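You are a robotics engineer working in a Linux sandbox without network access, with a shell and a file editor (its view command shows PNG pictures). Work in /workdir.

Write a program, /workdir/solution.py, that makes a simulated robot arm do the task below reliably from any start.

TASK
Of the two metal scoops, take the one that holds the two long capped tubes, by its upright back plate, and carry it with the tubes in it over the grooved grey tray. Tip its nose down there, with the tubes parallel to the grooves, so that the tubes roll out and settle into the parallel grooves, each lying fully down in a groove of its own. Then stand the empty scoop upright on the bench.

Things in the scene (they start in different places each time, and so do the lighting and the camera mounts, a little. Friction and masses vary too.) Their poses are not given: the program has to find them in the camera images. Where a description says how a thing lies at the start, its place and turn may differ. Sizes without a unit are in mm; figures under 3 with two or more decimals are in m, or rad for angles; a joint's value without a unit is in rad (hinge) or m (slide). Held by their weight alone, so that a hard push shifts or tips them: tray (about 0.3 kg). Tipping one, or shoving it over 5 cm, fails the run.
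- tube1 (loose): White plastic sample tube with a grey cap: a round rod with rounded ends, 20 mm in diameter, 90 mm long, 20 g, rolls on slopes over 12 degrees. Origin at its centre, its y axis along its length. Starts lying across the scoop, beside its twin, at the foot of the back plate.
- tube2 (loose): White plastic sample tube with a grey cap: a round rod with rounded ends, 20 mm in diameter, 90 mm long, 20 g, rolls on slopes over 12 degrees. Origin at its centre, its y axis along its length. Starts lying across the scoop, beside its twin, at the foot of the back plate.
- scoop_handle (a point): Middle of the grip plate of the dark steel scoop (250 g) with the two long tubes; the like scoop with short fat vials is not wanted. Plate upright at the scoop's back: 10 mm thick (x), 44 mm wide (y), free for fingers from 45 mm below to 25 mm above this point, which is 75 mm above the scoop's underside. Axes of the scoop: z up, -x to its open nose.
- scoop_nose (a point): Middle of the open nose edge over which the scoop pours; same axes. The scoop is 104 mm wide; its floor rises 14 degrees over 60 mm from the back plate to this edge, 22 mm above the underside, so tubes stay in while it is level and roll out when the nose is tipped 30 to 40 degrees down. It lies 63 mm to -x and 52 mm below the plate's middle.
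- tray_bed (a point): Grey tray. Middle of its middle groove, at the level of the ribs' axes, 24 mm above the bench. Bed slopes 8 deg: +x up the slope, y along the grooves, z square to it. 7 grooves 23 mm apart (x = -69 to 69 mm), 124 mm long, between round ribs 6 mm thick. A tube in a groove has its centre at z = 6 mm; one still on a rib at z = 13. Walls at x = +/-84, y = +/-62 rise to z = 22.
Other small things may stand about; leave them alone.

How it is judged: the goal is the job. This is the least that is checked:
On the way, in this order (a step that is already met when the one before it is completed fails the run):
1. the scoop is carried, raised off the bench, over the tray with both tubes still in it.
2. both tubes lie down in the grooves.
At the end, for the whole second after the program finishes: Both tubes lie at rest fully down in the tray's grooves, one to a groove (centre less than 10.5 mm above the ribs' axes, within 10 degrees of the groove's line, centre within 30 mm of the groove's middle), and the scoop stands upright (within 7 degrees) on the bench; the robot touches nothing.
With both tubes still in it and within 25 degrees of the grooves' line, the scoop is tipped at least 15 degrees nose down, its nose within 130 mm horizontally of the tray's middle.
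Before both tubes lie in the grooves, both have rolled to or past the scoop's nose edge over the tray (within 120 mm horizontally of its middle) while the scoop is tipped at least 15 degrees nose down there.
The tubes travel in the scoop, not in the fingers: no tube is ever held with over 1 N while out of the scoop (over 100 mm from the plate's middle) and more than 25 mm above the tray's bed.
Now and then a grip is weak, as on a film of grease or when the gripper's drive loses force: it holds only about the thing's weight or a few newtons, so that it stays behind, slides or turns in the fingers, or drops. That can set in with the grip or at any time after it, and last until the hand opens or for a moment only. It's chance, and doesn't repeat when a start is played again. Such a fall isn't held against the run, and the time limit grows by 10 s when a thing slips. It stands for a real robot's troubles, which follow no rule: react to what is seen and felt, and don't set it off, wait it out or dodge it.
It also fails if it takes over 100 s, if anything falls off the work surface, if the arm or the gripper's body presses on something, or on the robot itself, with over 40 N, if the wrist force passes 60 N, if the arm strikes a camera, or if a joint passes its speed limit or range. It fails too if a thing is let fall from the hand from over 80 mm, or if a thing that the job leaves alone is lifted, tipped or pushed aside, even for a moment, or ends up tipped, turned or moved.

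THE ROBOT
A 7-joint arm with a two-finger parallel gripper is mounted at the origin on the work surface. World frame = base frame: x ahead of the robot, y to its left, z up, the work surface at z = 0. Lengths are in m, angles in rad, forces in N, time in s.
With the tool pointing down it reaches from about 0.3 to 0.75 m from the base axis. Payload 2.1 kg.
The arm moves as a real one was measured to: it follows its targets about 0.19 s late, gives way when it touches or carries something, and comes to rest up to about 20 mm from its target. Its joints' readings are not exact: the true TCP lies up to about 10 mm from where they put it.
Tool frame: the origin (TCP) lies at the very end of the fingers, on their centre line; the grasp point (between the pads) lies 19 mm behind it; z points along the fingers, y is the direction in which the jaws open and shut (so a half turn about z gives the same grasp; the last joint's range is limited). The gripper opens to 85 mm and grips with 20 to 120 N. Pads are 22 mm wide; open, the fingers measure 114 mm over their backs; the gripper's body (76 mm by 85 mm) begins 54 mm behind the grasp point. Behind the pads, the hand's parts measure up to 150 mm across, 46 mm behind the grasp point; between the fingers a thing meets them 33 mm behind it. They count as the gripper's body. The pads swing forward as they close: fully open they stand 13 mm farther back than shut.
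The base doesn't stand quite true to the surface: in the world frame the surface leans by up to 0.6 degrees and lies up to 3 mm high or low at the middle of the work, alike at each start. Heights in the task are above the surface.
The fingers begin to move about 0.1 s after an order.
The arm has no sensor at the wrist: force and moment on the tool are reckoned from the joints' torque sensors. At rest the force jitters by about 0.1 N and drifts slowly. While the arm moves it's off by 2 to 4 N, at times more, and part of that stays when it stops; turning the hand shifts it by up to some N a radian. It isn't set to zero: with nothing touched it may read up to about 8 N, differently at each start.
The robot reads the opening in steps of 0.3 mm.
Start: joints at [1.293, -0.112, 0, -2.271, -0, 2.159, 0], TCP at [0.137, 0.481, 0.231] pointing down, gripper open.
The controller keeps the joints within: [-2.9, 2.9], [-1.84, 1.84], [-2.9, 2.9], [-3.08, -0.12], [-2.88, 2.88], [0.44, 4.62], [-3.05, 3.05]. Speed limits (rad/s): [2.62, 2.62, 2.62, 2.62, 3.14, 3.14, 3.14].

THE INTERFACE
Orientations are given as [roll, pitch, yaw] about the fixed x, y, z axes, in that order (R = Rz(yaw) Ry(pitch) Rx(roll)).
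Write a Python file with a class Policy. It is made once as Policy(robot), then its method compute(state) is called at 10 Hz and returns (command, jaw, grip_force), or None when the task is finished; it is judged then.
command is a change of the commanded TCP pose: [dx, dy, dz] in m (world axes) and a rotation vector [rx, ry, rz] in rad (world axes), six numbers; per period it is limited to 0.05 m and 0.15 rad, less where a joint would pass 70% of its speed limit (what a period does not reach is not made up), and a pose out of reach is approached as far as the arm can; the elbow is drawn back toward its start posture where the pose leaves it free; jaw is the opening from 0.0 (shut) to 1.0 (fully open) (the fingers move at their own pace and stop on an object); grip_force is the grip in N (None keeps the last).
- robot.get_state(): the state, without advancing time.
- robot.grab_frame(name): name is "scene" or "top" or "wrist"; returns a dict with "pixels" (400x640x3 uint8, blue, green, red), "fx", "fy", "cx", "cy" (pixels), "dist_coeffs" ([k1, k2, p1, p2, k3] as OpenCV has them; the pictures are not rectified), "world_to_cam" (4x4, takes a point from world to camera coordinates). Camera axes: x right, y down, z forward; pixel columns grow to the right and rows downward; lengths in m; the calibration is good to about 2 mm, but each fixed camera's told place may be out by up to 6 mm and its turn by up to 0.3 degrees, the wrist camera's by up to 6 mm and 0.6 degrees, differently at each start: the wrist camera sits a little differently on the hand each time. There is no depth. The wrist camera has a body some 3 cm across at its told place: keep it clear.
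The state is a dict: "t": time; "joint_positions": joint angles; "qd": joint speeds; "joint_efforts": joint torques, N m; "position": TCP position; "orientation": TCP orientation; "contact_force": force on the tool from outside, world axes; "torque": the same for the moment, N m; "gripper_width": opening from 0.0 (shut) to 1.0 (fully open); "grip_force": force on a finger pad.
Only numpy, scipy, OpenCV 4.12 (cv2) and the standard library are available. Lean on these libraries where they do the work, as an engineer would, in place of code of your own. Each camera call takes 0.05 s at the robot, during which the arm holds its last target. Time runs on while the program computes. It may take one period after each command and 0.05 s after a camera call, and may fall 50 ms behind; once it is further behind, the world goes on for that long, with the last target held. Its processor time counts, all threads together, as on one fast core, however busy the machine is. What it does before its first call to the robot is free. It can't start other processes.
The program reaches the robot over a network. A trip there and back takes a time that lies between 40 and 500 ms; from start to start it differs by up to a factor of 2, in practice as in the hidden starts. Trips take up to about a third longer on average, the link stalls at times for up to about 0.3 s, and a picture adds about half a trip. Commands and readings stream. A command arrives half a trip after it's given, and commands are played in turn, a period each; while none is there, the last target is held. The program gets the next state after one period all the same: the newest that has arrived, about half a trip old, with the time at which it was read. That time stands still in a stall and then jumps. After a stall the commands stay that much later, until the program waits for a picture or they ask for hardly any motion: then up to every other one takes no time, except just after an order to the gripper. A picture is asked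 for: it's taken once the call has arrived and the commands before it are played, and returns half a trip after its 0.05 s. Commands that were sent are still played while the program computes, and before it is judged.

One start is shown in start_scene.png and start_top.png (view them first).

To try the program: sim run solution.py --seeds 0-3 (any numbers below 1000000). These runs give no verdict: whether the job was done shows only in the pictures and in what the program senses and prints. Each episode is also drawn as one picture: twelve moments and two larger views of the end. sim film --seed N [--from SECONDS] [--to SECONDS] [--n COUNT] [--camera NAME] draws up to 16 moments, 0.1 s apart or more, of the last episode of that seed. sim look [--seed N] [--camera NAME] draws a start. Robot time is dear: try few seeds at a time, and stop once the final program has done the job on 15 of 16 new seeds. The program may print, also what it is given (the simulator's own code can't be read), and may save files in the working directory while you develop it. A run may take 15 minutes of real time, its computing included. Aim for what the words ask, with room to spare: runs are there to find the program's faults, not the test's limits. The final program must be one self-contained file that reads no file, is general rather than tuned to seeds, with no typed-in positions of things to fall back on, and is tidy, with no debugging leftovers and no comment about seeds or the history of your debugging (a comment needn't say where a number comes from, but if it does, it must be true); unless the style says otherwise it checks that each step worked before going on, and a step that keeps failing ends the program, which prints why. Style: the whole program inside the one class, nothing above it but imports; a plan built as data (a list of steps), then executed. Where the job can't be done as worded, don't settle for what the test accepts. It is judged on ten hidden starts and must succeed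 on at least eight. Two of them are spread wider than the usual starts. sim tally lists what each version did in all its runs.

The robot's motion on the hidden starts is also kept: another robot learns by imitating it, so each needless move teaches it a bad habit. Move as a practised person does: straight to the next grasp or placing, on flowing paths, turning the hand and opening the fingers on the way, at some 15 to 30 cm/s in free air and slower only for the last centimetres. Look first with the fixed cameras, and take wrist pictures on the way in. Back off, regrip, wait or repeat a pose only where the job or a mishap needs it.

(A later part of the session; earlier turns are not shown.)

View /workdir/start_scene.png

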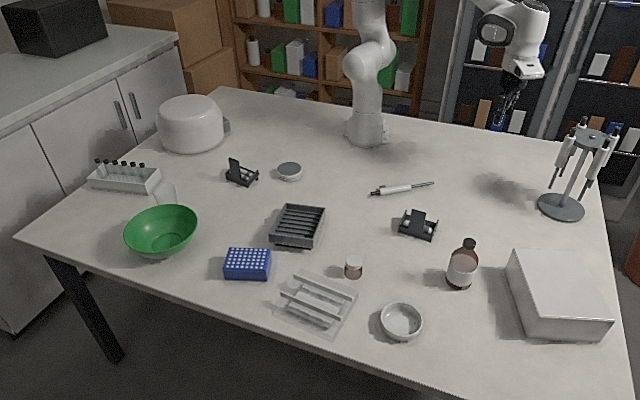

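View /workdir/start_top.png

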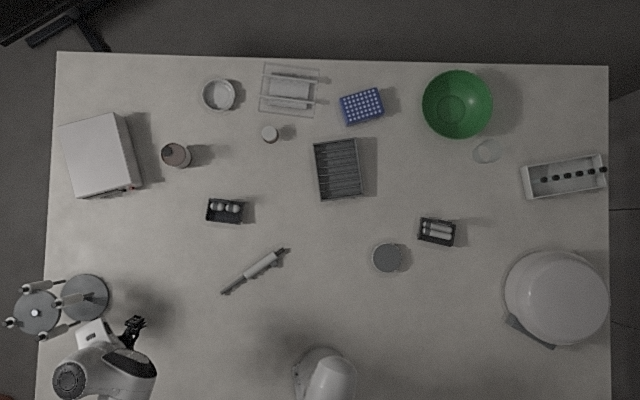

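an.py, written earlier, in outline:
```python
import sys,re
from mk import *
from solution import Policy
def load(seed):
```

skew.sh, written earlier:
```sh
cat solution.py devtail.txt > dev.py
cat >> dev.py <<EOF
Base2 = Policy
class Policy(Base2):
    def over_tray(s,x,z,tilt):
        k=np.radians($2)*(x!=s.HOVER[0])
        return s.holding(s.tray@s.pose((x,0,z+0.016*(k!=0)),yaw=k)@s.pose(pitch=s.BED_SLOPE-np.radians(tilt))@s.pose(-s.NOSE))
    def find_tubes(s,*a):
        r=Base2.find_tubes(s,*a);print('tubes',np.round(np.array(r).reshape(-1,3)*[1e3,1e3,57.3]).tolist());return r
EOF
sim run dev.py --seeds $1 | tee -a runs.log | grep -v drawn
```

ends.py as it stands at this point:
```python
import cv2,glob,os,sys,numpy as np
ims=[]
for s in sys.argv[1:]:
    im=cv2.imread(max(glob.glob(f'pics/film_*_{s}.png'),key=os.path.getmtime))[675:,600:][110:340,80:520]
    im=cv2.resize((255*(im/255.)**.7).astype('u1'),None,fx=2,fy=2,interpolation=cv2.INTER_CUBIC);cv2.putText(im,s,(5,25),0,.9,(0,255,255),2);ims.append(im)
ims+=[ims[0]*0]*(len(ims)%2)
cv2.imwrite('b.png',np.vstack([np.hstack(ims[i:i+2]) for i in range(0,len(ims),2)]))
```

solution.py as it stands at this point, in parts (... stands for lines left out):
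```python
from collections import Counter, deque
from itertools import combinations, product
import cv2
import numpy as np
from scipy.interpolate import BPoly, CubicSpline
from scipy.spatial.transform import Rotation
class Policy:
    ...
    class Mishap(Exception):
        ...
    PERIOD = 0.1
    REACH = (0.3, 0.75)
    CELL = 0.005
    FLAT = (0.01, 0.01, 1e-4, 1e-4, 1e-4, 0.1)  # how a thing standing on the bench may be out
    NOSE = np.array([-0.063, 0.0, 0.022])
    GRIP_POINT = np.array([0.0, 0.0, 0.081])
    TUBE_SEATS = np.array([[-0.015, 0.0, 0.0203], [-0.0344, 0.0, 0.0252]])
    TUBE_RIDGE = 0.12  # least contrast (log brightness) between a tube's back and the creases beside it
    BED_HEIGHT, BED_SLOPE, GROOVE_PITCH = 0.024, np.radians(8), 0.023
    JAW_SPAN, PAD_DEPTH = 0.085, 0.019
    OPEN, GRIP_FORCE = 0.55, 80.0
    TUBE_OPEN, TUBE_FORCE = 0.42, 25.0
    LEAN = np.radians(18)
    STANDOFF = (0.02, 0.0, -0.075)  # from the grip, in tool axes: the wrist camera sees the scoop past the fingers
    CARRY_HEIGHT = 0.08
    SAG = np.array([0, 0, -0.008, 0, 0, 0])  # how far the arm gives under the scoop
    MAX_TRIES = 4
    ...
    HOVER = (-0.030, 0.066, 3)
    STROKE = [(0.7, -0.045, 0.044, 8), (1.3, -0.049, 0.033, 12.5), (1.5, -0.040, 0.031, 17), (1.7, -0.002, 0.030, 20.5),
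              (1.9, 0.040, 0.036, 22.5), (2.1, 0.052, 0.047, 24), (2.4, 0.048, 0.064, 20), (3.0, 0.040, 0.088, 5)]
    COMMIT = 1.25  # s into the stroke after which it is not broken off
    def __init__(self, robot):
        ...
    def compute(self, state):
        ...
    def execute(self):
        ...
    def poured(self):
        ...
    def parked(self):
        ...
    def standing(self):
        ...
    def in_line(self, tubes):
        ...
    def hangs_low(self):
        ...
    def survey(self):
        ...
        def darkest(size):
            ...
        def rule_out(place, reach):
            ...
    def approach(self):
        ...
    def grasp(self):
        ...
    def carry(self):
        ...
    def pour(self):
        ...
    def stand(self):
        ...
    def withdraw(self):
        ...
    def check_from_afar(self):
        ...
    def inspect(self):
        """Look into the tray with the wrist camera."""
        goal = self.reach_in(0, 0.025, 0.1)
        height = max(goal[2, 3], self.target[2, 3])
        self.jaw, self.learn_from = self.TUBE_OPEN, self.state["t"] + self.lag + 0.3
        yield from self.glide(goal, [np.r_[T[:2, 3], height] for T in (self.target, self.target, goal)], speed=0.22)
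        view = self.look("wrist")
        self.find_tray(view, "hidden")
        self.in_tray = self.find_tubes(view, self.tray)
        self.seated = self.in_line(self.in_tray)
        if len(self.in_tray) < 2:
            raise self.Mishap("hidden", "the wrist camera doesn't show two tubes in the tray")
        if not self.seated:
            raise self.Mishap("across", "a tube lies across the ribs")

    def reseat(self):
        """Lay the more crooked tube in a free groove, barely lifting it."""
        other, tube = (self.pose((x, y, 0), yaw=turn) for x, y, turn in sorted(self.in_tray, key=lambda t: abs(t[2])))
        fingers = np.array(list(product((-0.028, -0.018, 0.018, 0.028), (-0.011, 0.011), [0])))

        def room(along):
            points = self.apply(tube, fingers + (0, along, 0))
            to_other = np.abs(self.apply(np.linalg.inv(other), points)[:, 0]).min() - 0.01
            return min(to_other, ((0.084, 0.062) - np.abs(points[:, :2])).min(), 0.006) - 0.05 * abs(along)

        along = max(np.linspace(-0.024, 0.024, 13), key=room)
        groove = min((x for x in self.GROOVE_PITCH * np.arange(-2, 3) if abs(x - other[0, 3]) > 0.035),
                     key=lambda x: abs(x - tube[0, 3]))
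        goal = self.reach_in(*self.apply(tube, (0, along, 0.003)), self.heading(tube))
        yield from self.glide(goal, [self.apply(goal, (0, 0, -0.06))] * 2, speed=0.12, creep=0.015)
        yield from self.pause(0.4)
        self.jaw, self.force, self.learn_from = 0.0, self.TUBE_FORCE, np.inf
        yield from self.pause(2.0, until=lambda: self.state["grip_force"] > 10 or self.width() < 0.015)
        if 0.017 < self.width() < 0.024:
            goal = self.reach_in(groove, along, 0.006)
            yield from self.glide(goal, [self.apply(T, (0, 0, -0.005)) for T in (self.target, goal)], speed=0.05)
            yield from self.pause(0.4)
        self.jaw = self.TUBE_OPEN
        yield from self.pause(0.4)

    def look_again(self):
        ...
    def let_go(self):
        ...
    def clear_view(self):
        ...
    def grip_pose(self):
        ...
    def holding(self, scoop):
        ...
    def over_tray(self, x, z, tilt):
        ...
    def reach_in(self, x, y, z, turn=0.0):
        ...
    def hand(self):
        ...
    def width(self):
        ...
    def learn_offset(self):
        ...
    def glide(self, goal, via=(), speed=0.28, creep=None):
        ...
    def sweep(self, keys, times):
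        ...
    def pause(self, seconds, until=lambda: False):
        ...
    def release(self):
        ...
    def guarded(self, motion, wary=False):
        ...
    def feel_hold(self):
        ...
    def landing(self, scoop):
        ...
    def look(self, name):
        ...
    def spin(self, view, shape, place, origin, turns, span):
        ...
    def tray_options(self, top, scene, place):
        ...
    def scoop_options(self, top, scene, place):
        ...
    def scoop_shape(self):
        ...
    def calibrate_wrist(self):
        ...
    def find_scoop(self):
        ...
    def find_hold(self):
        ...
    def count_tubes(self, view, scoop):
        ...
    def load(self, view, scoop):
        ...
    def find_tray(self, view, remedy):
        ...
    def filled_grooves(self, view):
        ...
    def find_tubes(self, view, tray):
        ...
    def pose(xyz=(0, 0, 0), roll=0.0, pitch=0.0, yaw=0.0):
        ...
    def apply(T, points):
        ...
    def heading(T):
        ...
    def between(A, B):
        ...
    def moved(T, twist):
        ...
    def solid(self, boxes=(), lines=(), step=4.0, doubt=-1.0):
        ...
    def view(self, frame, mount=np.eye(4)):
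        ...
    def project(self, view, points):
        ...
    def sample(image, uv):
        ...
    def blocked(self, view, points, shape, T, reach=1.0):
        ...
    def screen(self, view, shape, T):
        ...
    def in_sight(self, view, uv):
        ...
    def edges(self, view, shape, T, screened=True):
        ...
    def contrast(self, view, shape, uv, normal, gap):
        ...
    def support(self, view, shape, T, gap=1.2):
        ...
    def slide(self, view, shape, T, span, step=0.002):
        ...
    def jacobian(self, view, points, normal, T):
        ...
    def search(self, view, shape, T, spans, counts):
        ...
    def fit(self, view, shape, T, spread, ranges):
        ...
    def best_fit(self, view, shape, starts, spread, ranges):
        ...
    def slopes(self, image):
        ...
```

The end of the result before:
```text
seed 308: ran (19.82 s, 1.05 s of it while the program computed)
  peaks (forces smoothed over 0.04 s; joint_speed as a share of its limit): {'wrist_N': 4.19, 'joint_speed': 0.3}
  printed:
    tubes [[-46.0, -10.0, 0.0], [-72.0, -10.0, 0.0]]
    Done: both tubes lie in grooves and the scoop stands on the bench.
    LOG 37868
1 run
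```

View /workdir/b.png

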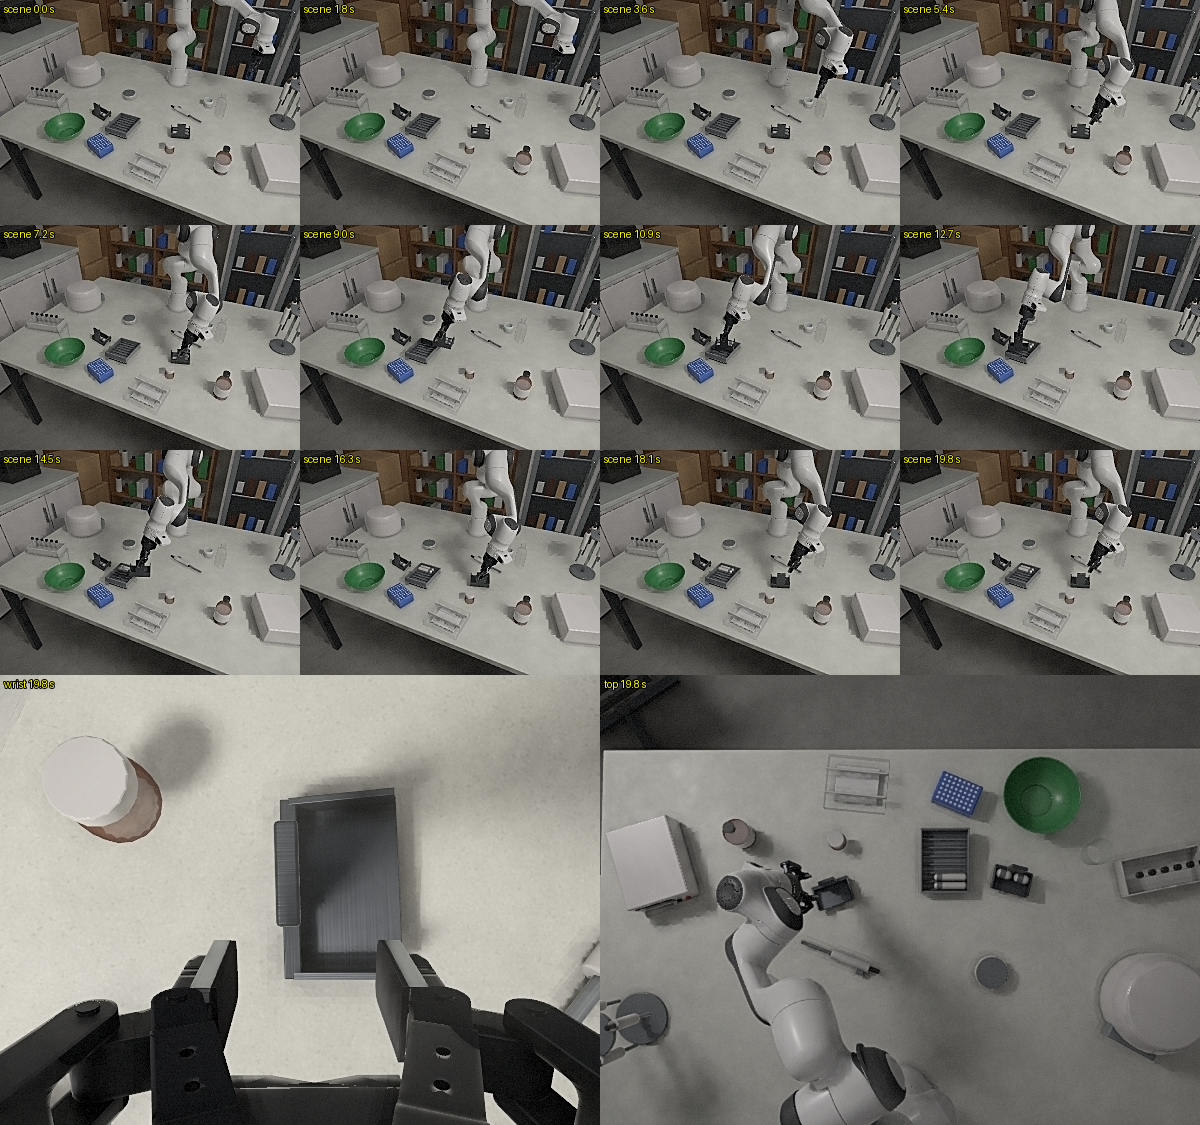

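```bash
cd /workdir && sh skew.sh 308 40; sh skew.sh 307 -40; python3 an.py n 308 307 >/dev/null; python3 ends.py 308 307
```

View /workdir/a.png

```text
seed 308: ran (31.68 s, 1.23 s of it while the program computed)
  peaks (forces smoothed over 0.04 s; joint_speed as a share of its limit): {'wrist_N': 4.2, 'joint_speed': 0.29}
  printed:
    tubes [[-6.0, -21.0, 16.0], [-26.0, -34.0, 56.0]]
    tubes [[-14.0, -24.0, 20.0], [-58.0, -20.0, 48.0]]
    20.6 s, inspect: a tube lies across the ribs
    28.2 s, inspect: the wrist camera doesn't show the tray
    28.8 s, inspect: the wrist camera doesn't show the tray
    29.5 s, inspect: the wrist camera doesn't show the tray
    30.2 s, inspect: the wrist camera doesn't show the tray
    Giving up: the wrist camera doesn't show the tray
    LOG 37868
1 run
seed 307: ran (38.2 s, 1.48 s of it while the program computed)
  peaks (forces smoothed over 0.04 s; joint_speed as a share of its limit): {'wrist_N': 8.7, 'joint_speed': 0.28}
  printed:
    tubes [[-45.0, 32.0, -56.0], [-63.0, 20.0, -52.0]]
    tubes [[-48.0, 33.0, -52.0], [-14.0, 20.0, -64.0]]
    21.9 s, inspect: a tube lies across the ribs
    tubes [[0.0, -2.0, 0.0], [-54.0, 27.0, -40.0]]
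    29.7 s, inspect: a tube lies across the ribs
    tubes [[-2.0, 0.0, 0.0], [-46.0, 0.0, 0.0]]
    Done: both tubes lie in grooves and the scoop stands on the bench.
    LOG 47451
1 run
```

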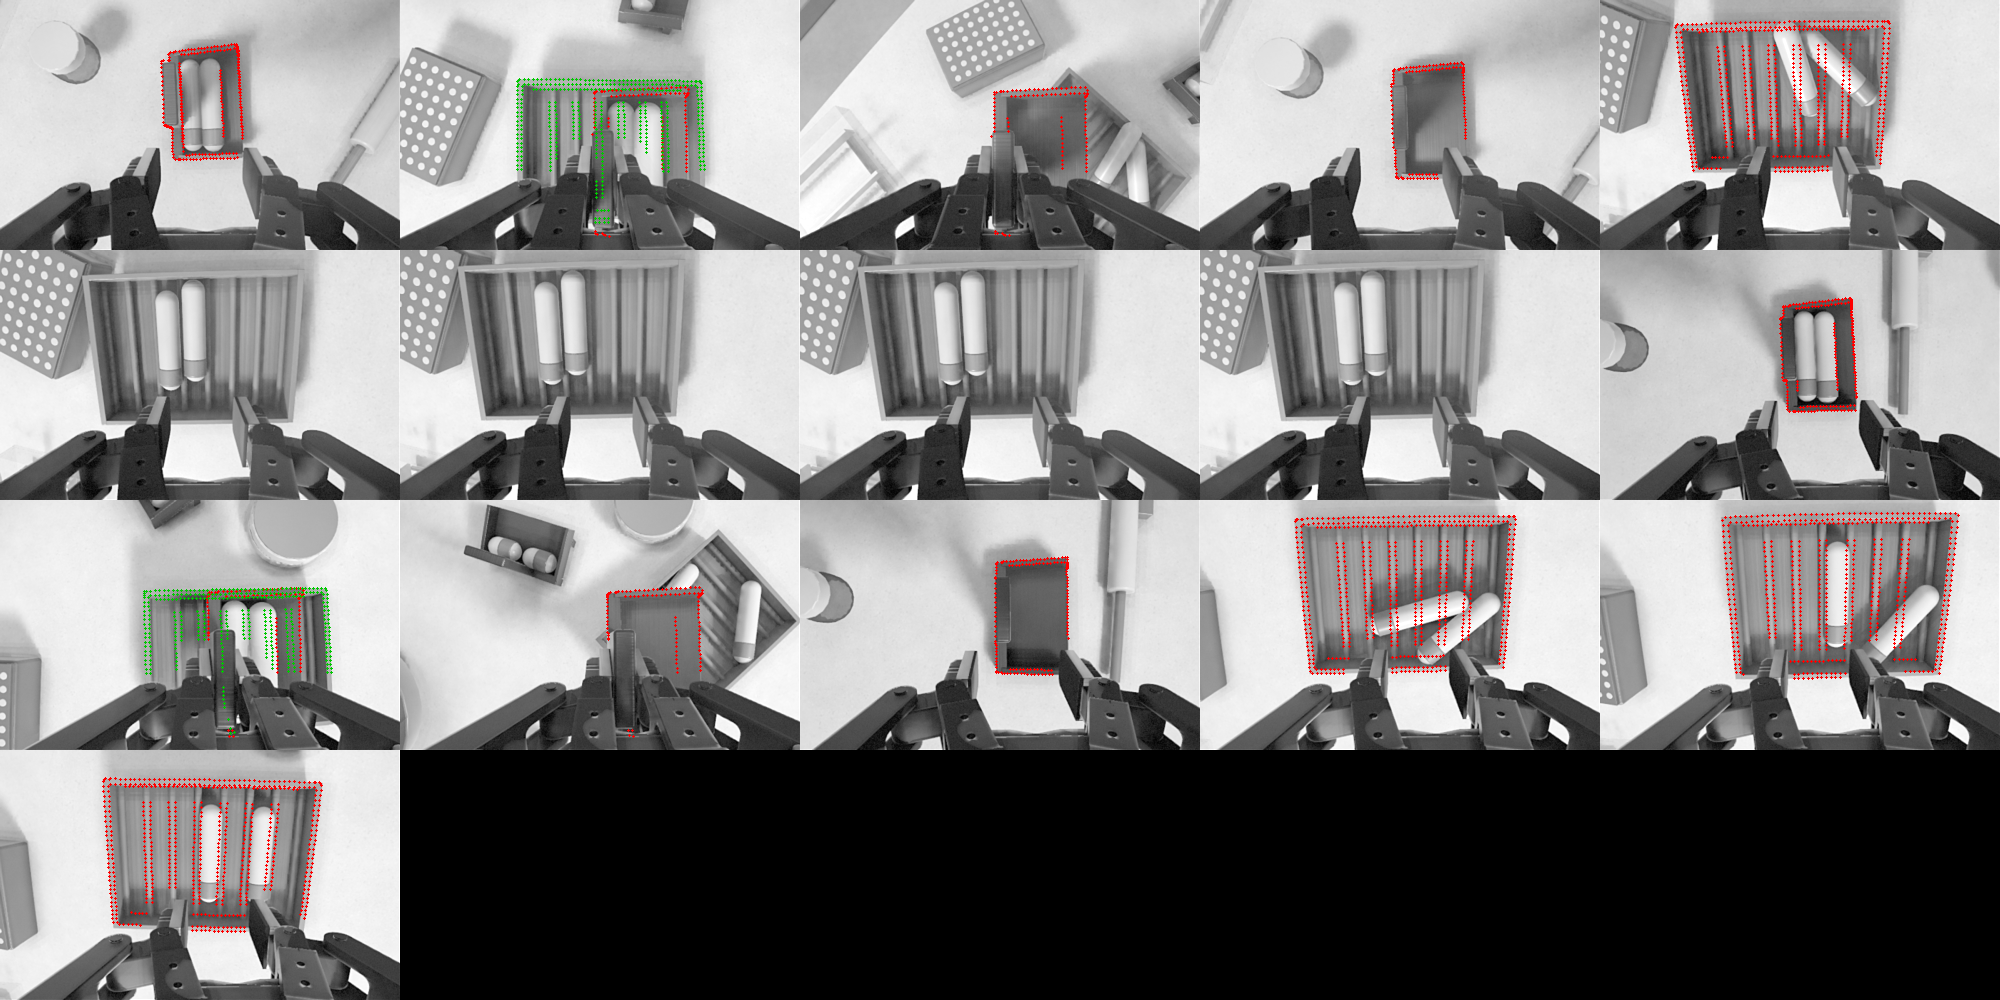

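```bash
cd /workdir && python3 - <<'E'
t=open('solution.py').read()
def rep(a,b):
    global t
    assert t.count(a)==1,a
    t=t.replace(a,b)
def block(a,b,new):
    global t
    i=t.index(a);j=t.index(b,i);t=t[:i]+new+t[j:]
block("        groove = min(","        goal = self.reach_in(*self.apply(tube",'''        # The nearest groove with room for the fingers, on this side of the other tube if there is one.
        grooves = np.clip(self.GROOVE_PITCH * np.arange(-3, 4), -0.063, 0.063)
        groove = min(grooves[np.abs(grooves - other[0, 3]) > 0.033],
                     key=lambda x: ((x < other[0, 3]) != (tube[0, 3] < other[0, 3]), abs(x - tube[0, 3])))
''')
rep('        self.find_tray(view, "hidden")\n','        self.tray, _ = self.slide(view, self.tray_outline, self.tray, 0.04, 0.004)\n        self.find_tray(view, "hidden")\n')
open('solution.py','w').write(t)
E
cat > t16.py <<'E'
from an import *
for seed in (308,307):
    L,F,fits=load(seed)
    for fi,(n,k,f) in enumerate(F):
        if n=='wrist' and k and L[k-1]['step'].startswith('inspect'):
            v=getview(L,F,fits,fi);T=L[k-1]['tray'];s.tray,q=s.slide(v,s.tray_outline,T,.04,.004);s.find_tray(v,0);tb=s.find_tubes(v,s.tray)
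            print(seed,round(q,2),show(s.tray)-show(T),np.round(np.array(tb)*[1e3,1e3,57.3]).tolist(),s.in_line(tb))
for seed in [10,11,12,13,14,15,16,18,19,200,201,202,204,205]:
    L,F,fits=load(seed);f=[f for f in F if f[0]=='top'][-1];v=s.view(f[2]);tb=s.find_tubes(v,s.slide(v,s.tray_outline,L[-1]['tray'],.024)[0]);print(seed,s.in_line(tb),end='; ')
E
python3 t16.py; echo; sim run solution.py --seeds 400-407 | grep -v drawn; python3 ends.py $(seq 400 407)
```

View /workdir/b.png

```text
308 0.69 [-0.4   0.26  0.01 -0.02 -0.   -0.14] [[-14.0, -24.0, 20.0], [-58.0, -20.0, 48.0]] False

seed 400: ran (19.26 s, 0.95 s of it while the program computed)
  peaks (forces smoothed over 0.04 s; joint_speed as a share of its limit): {'wrist_N': 4.68, 'joint_speed': 0.34}
  printed:
    Done: both tubes lie in grooves and the scoop stands on the bench.
seed 401: ran (20.32 s, 1.05 s of it while the program computed)
  peaks (forces smoothed over 0.04 s; joint_speed as a share of its limit): {'wrist_N': 9.42, 'joint_speed': 0.4}
  printed:
    Done: both tubes lie in grooves and the scoop stands on the bench.
seed 402: ran (22.51 s, 1.1 s of it while the program computed)
  peaks (forces smoothed over 0.04 s; joint_speed as a share of its limit): {'wrist_N': 5.24, 'joint_speed': 0.29}
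  printed:
    Done: both tubes lie in grooves and the scoop stands on the bench.
seed 403: ran (19.41 s, 1.01 s of it while the program computed)
  peaks (forces smoothed over 0.04 s; joint_speed as a share of its limit): {'wrist_N': 4.83, 'joint_speed': 0.29}
  printed:
    Done: both tubes lie in grooves and the scoop stands on the bench.
seed 404: ran (20.78 s, 0.97 s of it while the program computed)
  peaks (forces smoothed over 0.04 s; joint_speed as a share of its limit): {'wrist_N': 13.55, 'joint_speed': 0.31}
  printed:
    Done: both tubes lie in grooves and the scoop stands on the bench.
seed 405: ran (19.29 s, 0.88 s of it while the program computed)
  peaks (forces smoothed over 0.04 s; joint_speed as a share of its limit): {'wrist_N': 3.97, 'joint_speed': 0.27}
  printed:
    Done: both tubes lie in grooves and the scoop stands on the bench.
seed 406: ran (19.0 s, 1.05 s of it while the program computed)
  peaks (forces smoothed over 0.04 s; joint_speed as a share of its limit): {'wrist_N': 5.02, 'joint_speed': 0.27}
  printed:
    Done: both tubes lie in grooves and the scoop stands on the bench.
seed 407: ran (22.28 s, 0.99 s of it while the program computed)
  peaks (forces smoothed over 0.04 s; joint_speed as a share of its limit): {'wrist_N': 4.61, 'joint_speed': 0.34}
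  printed:
    Done: both tubes lie in grooves and the scoop stands on the bench.
8 run
Traceback (most recent call last):
  File "/workdir/t16.py", line 6, in <module>
    v=getview(L,F,fits,fi);T=L[k-1]['tray'];s.tray,q=s.slide(v,s.tray_outline,T,.04,.004);s.find_tray(v,0);tb=s.find_tubes(v,s.tray)
                                                                                          ~~~~~~~~~~~^^^^^
  File "/workdir/solution.py", line 592, in find_tray
    raise self.Mishap(remedy, "the wrist camera doesn't show the tray")
solution.Policy.Mishap: (0, "the wrist camera doesn't show the tray")
```

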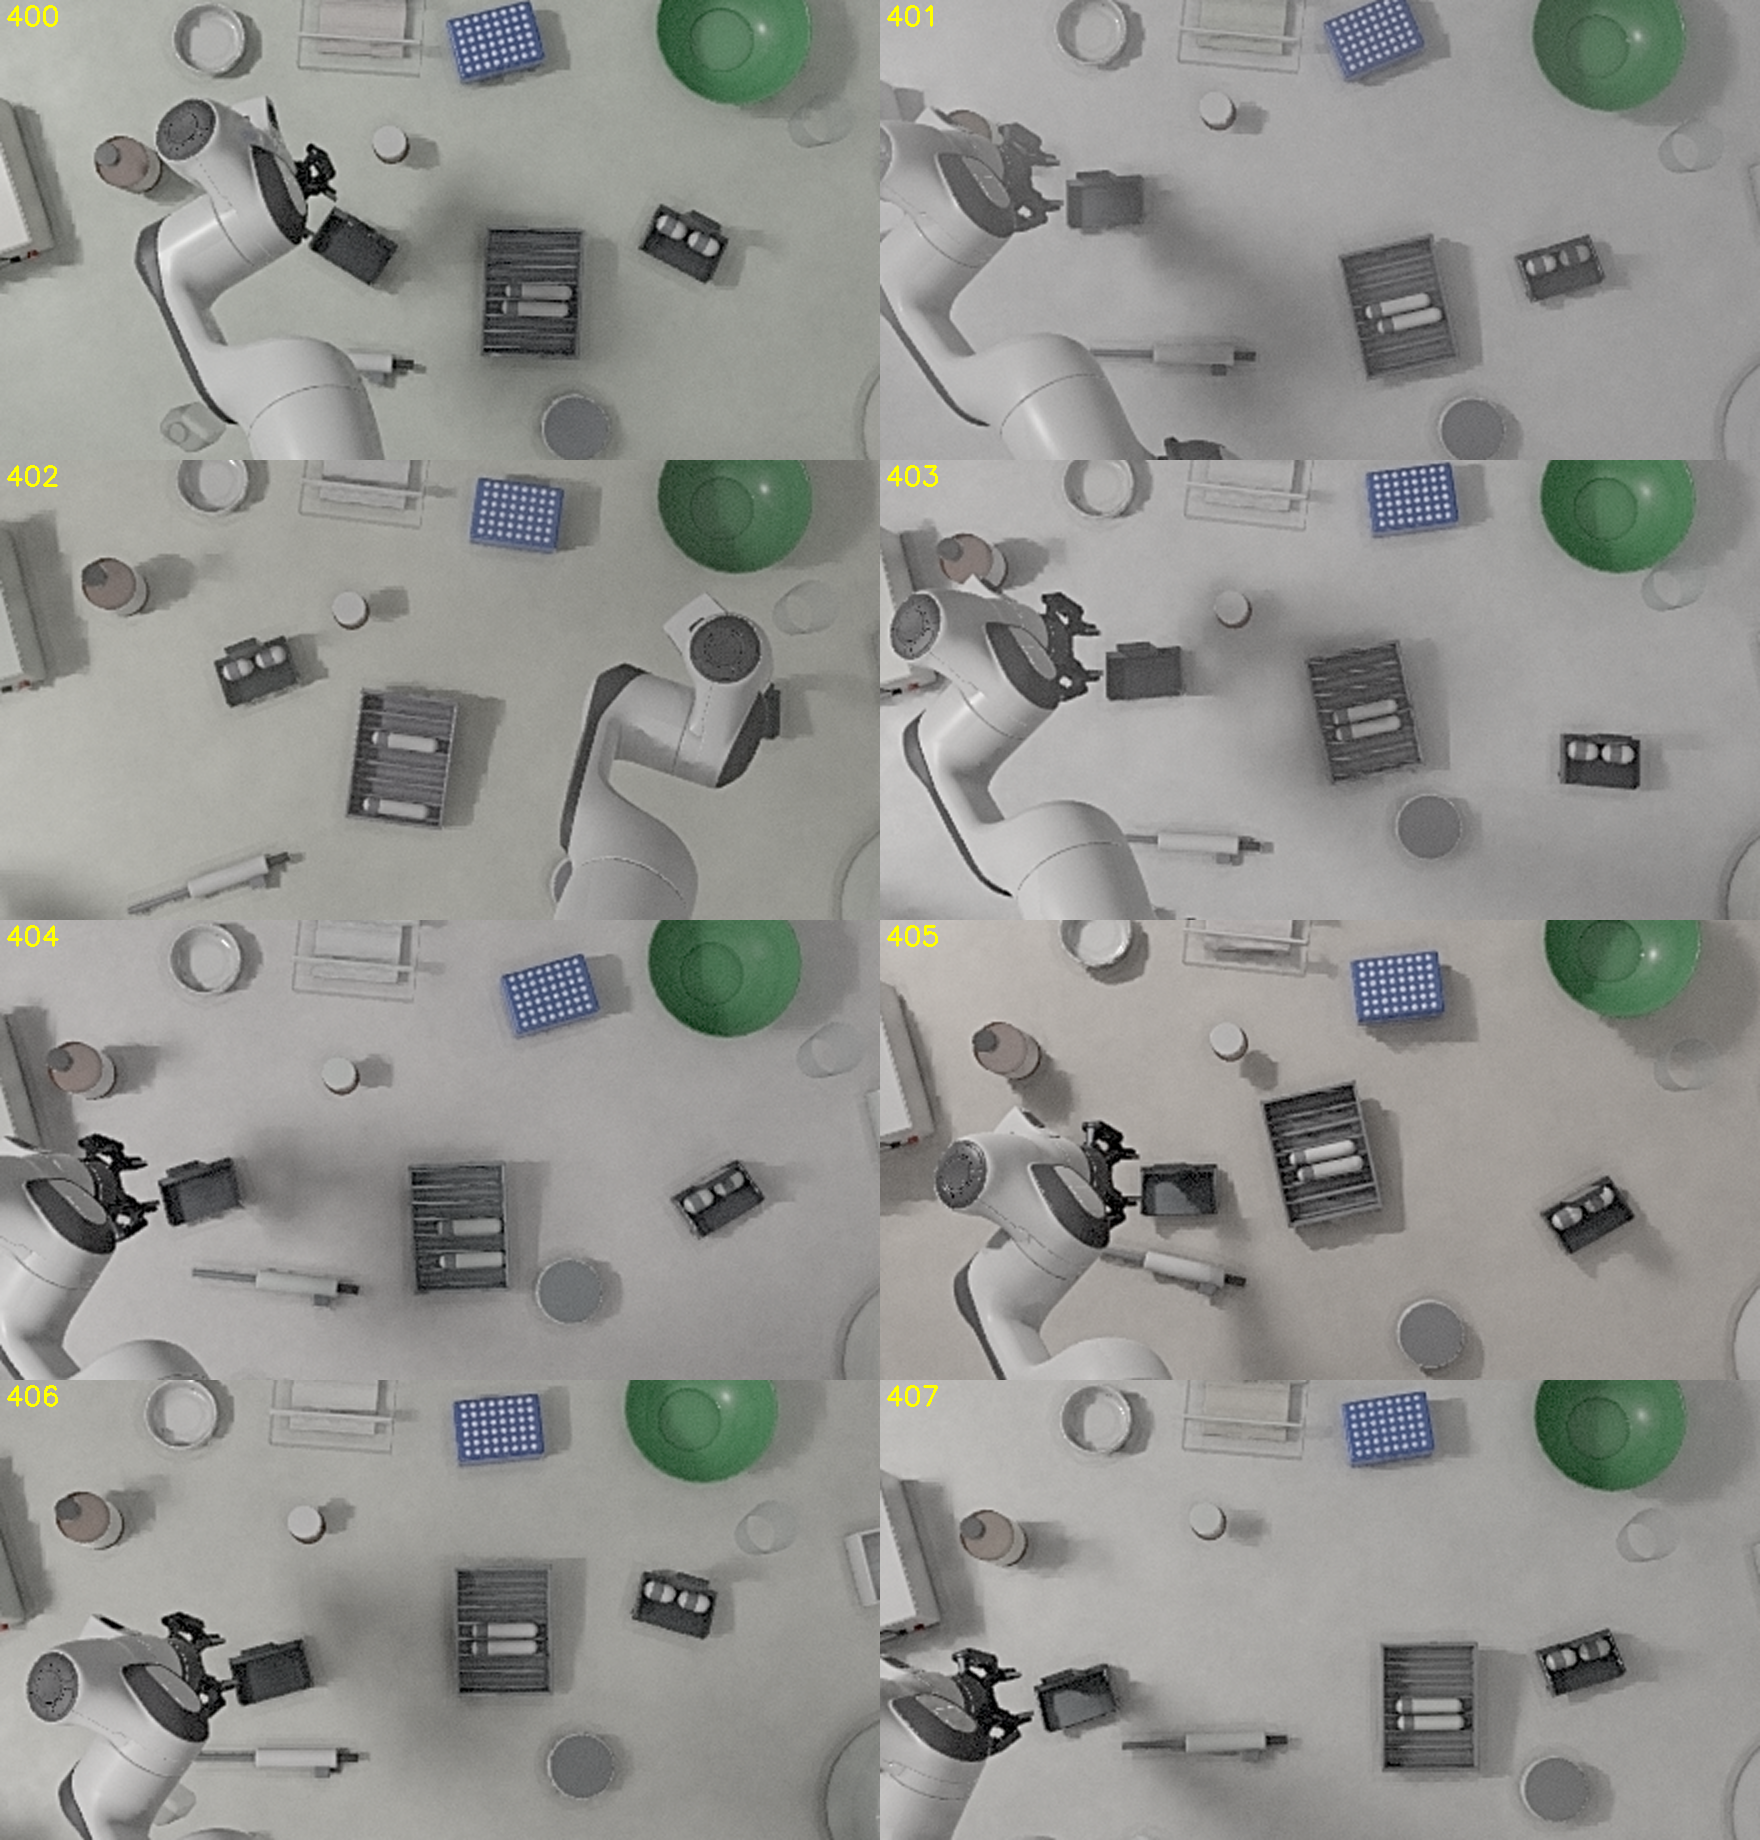

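```bash
cd /workdir && cat > t16.py <<'E'
from an import *
for seed in (308,307):
    L,F,fits=load(seed)
    for fi,(n,k,f) in enumerate(F):
        if n=='wrist' and k and L[k-1]['step'].startswith('inspect'):
            v=getview(L,F,fits,fi);T=L[k-1]['tray'];T1,q=s.slide(v,s.tray_outline,T,.04,.004)
            A=[0.016, 0.016, 0.009, 0, 0, 0.025], [27, 23, 11, 1, 1, 5]
            T2,q2=s.best_fit(v,s.tray_outline,[s.slide(v,s.tray_outline,T@s.pose(yaw=a),.04,.004)[0] for a in(-.1,0,.1)],s.FLAT,(10,7,5,3))
            print(seed,round(q,2),round(s.search(v,s.rim_shape,T1,*A)[1],2),round(q2,2),show(T2)-show(T),round(s.search(v,s.rim_shape,T2,*A)[1],2))
for seed in [10,11,12,13,14,15,16,18,19,200,201,202,204,205]:
    L,F,fits=load(seed);f=[f for f in F if f[0]=='top'][-1];v=s.view(f[2]);tb=s.find_tubes(v,s.slide(v,s.tray_outline,L[-1]['tray'],.024)[0]);print(seed,s.in_line(tb),end='; ')
E
python3 t16.py
```

```text
308 0.69 0.27 0.52 [-5.62  6.17  0.   -0.   -0.   -0.13] 0.31
308 0.59 0.09 0.59 [27.91  3.75  0.   -0.8   0.06  3.08] 0.26
308 0.58 0.14 0.55 [28.17  4.82  0.   -0.8   0.06  3.03] 0.27
308 0.59 0.13 0.54 [28.16  4.86  0.   -0.8   0.06  3.07] 0.27
308 0.6 0.14 0.55 [28.17  5.02  0.   -0.   -0.    3.32] 0.24
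307 0.77 0.3 0.4 [ 5.28  0.46  0.01  0.   -0.    0.07] 0.31
307 0.82 0.31 0.51 [ 5.07  4.68  0.    0.   -0.   -0.06] 0.27
307 0.88 0.24 0.68 [ 3.3   5.71  0.03 -0.    0.   -0.86] 0.25
10 True; 11 True; 12 True; 13 True; 14 True; 15 True; 16 True; 18 True; 19 True; 200 True; 201 True; 202 False; 204 True; 205 True;
```

```bash
cd /workdir && sim run solution.py --seeds 408-415 | grep -v drawn; python3 ends.py $(seq 408 415); sim tally | cut -c1-200
```

View /workdir/b.png

```text
seed 408: ran (19.64 s, 0.93 s of it while the program computed)
  peaks (forces smoothed over 0.04 s; joint_speed as a share of its limit): {'wrist_N': 3.93, 'joint_speed': 0.3}
  printed:
    Done: both tubes lie in grooves and the scoop stands on the bench.
seed 409: ran (21.01 s, 0.97 s of it while the program computed)
  peaks (forces smoothed over 0.04 s; joint_speed as a share of its limit): {'wrist_N': 4.9, 'joint_speed': 0.27}
  printed:
    Done: both tubes lie in grooves and the scoop stands on the bench.
seed 410: ran (23.69 s, 1.07 s of it while the program computed)
  peaks (forces smoothed over 0.04 s; joint_speed as a share of its limit): {'wrist_N': 4.94, 'joint_speed': 0.31}
  printed:
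    Done: both tubes lie in grooves and the scoop stands on the bench.
seed 411: ran (20.65 s, 0.96 s of it while the program computed)
  peaks (forces smoothed over 0.04 s; joint_speed as a share of its limit): {'wrist_N': 4.43, 'joint_speed': 0.33}
  printed:
    Done: both tubes lie in grooves and the scoop stands on the bench.
seed 412: ran (27.79 s, 3.23 s of it while the program computed)
  peaks (forces smoothed over 0.04 s; joint_speed as a share of its limit): {'wrist_N': 7.39, 'joint_speed': 0.3}
  printed:
    10.6 s, carry: the grip has gone weak
    Done: both tubes lie in grooves and the scoop stands on the bench.
seed 413: ran (29.82 s, 1.72 s of it while the program computed)
  peaks (forces smoothed over 0.04 s; joint_speed as a share of its limit): {'wrist_N': 12.1, 'joint_speed': 0.29}
  printed:
    8.8 s, carry: the grip has gone weak
    13.1 s, carry: the grip has gone weak
    Done: both tubes lie in grooves and the scoop stands on the bench.
seed 414: ran (18.57 s, 0.93 s of it while the program computed)
  peaks (forces smoothed over 0.04 s; joint_speed as a share of its limit): {'wrist_N': 4.23, 'joint_speed': 0.26}
  printed:
    Done: both tubes lie in grooves and the scoop stands on the bench.
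seed 415: ran (22.42 s, 1.15 s of it while the program computed)
  peaks (forces smoothed over 0.04 s; joint_speed as a share of its limit): {'wrist_N': 4.32, 'joint_speed': 0.32}
  printed:
    Done: both tubes lie in grooves and the scoop stands on the bench.
8 run
versions 1-13: 63 runs
version 14, dev.py: 1 runs, on seeds 18; peak wrist force 19 N, highest fall 31 mm, largest shift of a thing to be left alone 0 mm
version 15, dev.py: 1 runs, on seeds 16; peak wrist force 15 N, highest fall 21 mm, largest shift of a thing to be left alone 34 mm
version 16, dev.py: 1 runs, on seeds 18; peak wrist force 12 N, highest fall 22 mm, largest shift of a thing to be left alone 0 mm
version 17, dev.py: 1 runs, on seeds 16; peak wrist force 11 N, highest fall 34 mm, largest shift of a thing to be left alone 0 mm
version 18, dev.py: 1 runs, on seeds 18; peak wrist force 25 N, highest fall 32 mm, largest shift of a thing to be left alone 0 mm
version 19, dev.py: 6 runs, on seeds 200-205; peak wrist force 10 N, highest fall 34 mm, largest shift of a thing to be left alone 0 mm
version 20, dev.py: 1 runs, on seeds 203; peak wrist force 4 N, highest fall 23 mm, largest shift of a thing to be left alone 0 mm
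version 21, solution.py: 11 runs, on seeds 300-310; peak wrist force 11 N, highest fall 32 mm, largest shift of a thing to be left alone 0 mm
version 22, dev.py: 1 runs, on seeds 308; peak wrist force 4 N, highest fall 47 mm, largest shift of a thing to be left alone 0 mm
version 23, dev.py: 1 runs, on seeds 308; peak wrist force 4 N, highest fall 39 mm, largest shift of a thing to be left alone 0 mm
version 24, dev.py: 1 runs, on seeds 307; peak wrist force 9 N, highest fall 50 mm, largest shift of a thing to be left alone 0 mm
version 25, solution.py as it stands: 16 runs, on seeds 400-415; peak wrist force 14 N, highest fall 32 mm, largest shift of a thing to be left alone 0 mm
```

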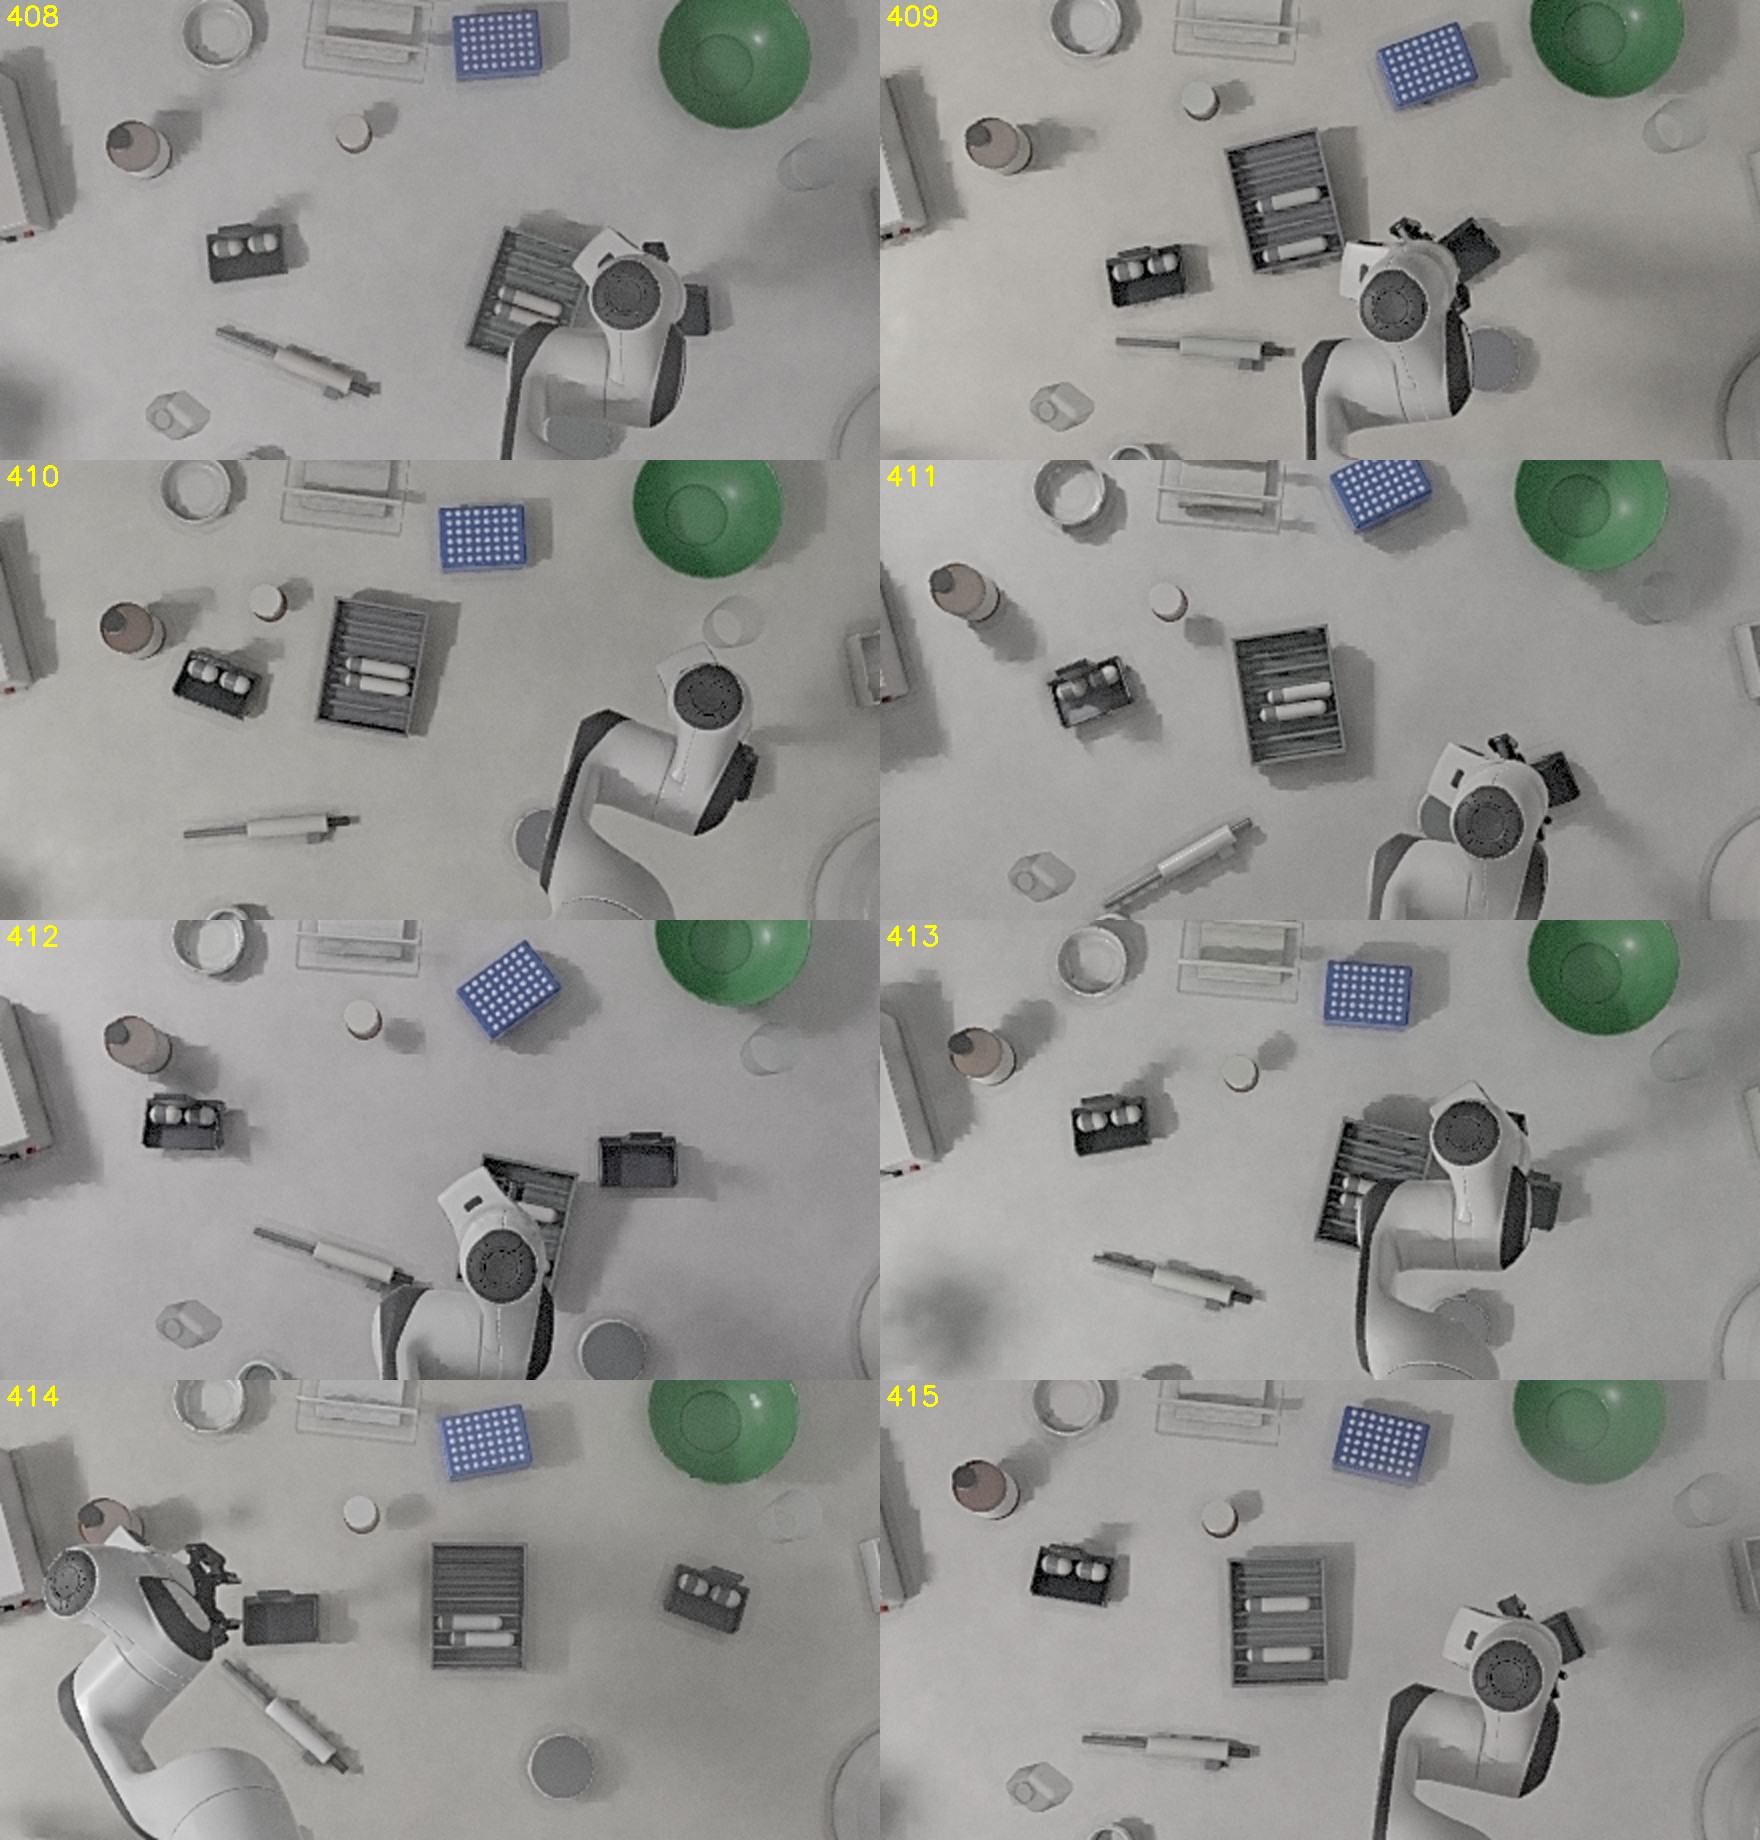

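```bash
cd /workdir && python3 - <<'E'
import cv2,glob,os,numpy as np
f=lambda s:cv2.imread(max(glob.glob(f'pics/film_*_{s}.png'),key=os.path.getmtime))
ims=[cv2.resize(f(s)[675:,:600],(400,300)) for s in(402,408,409,410,411,412,413,415)]
cv2.imwrite('a.png',np.vstack([np.hstack(ims[:4]),np.hstack(ims[4:])]))
E
sim film --seed 413 --from 8 --to 26 --n 16 --camera wrist | sed 's/picture: //' | xargs -I{} cp {} b.png; grep -n -i -e seed -e dbg -e debug -e "open(" solution.py; wc -l solution.py; head -9 solution.py
```

View /workdir/a.png

View /workdir/b.png

```text
840 solution.py
from collections import Counter, deque
from itertools import combinations, product

import cv2
import numpy as np
from scipy.interpolate import BPoly, CubicSpline
from scipy.spatial.transform import Rotation
```

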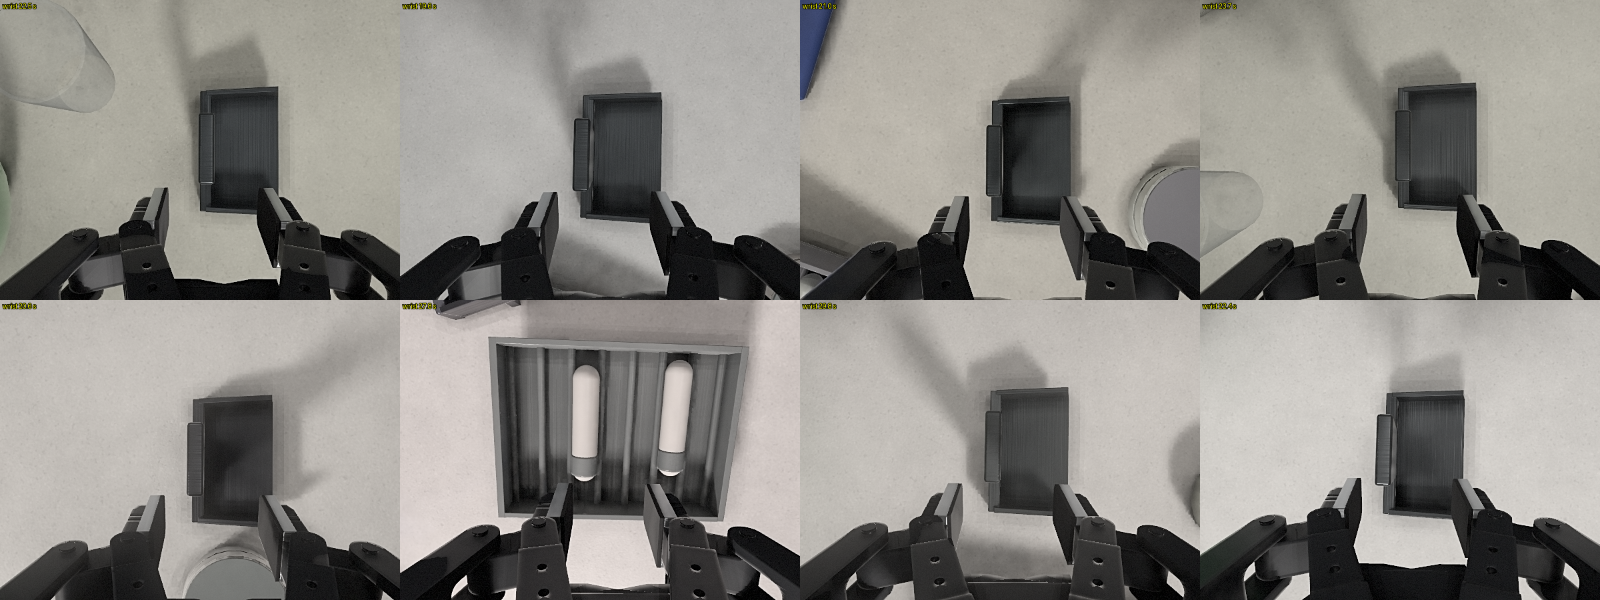

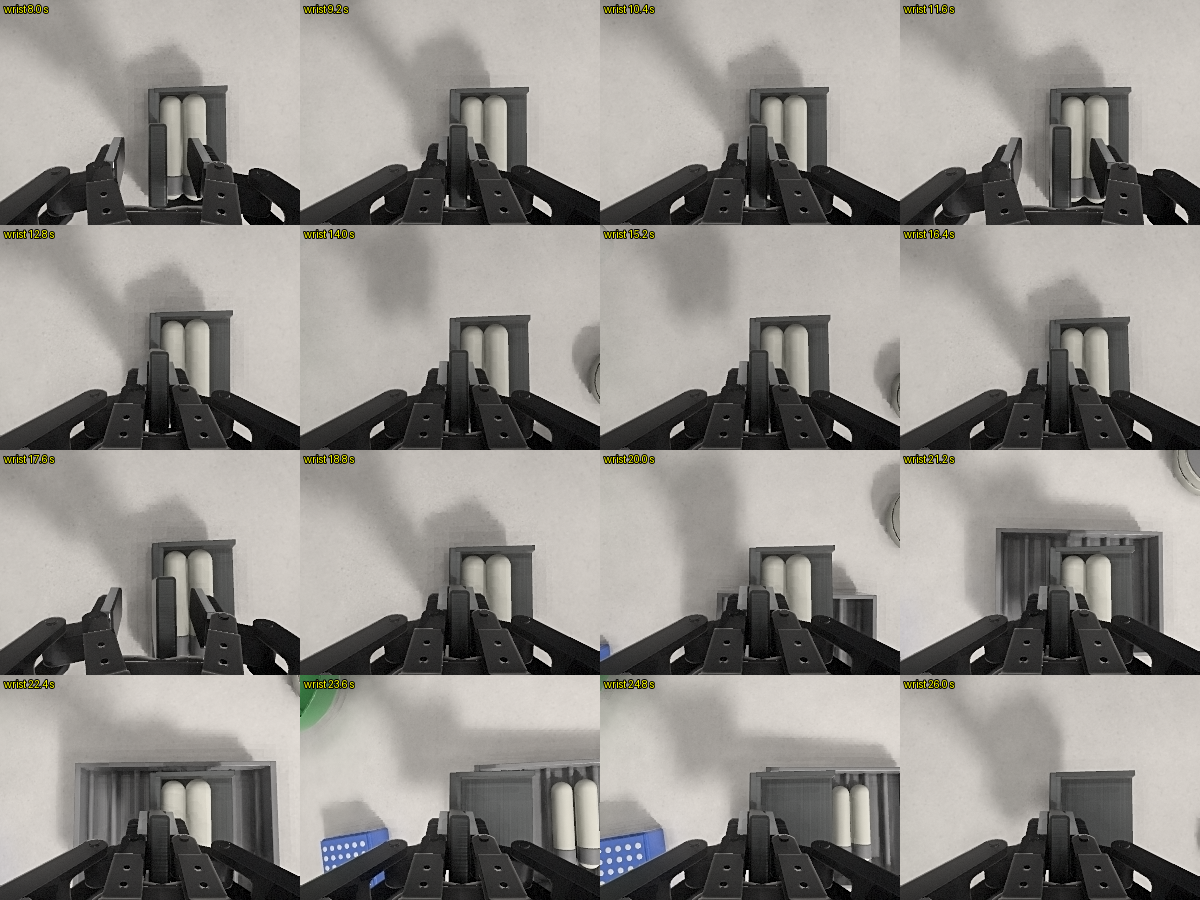

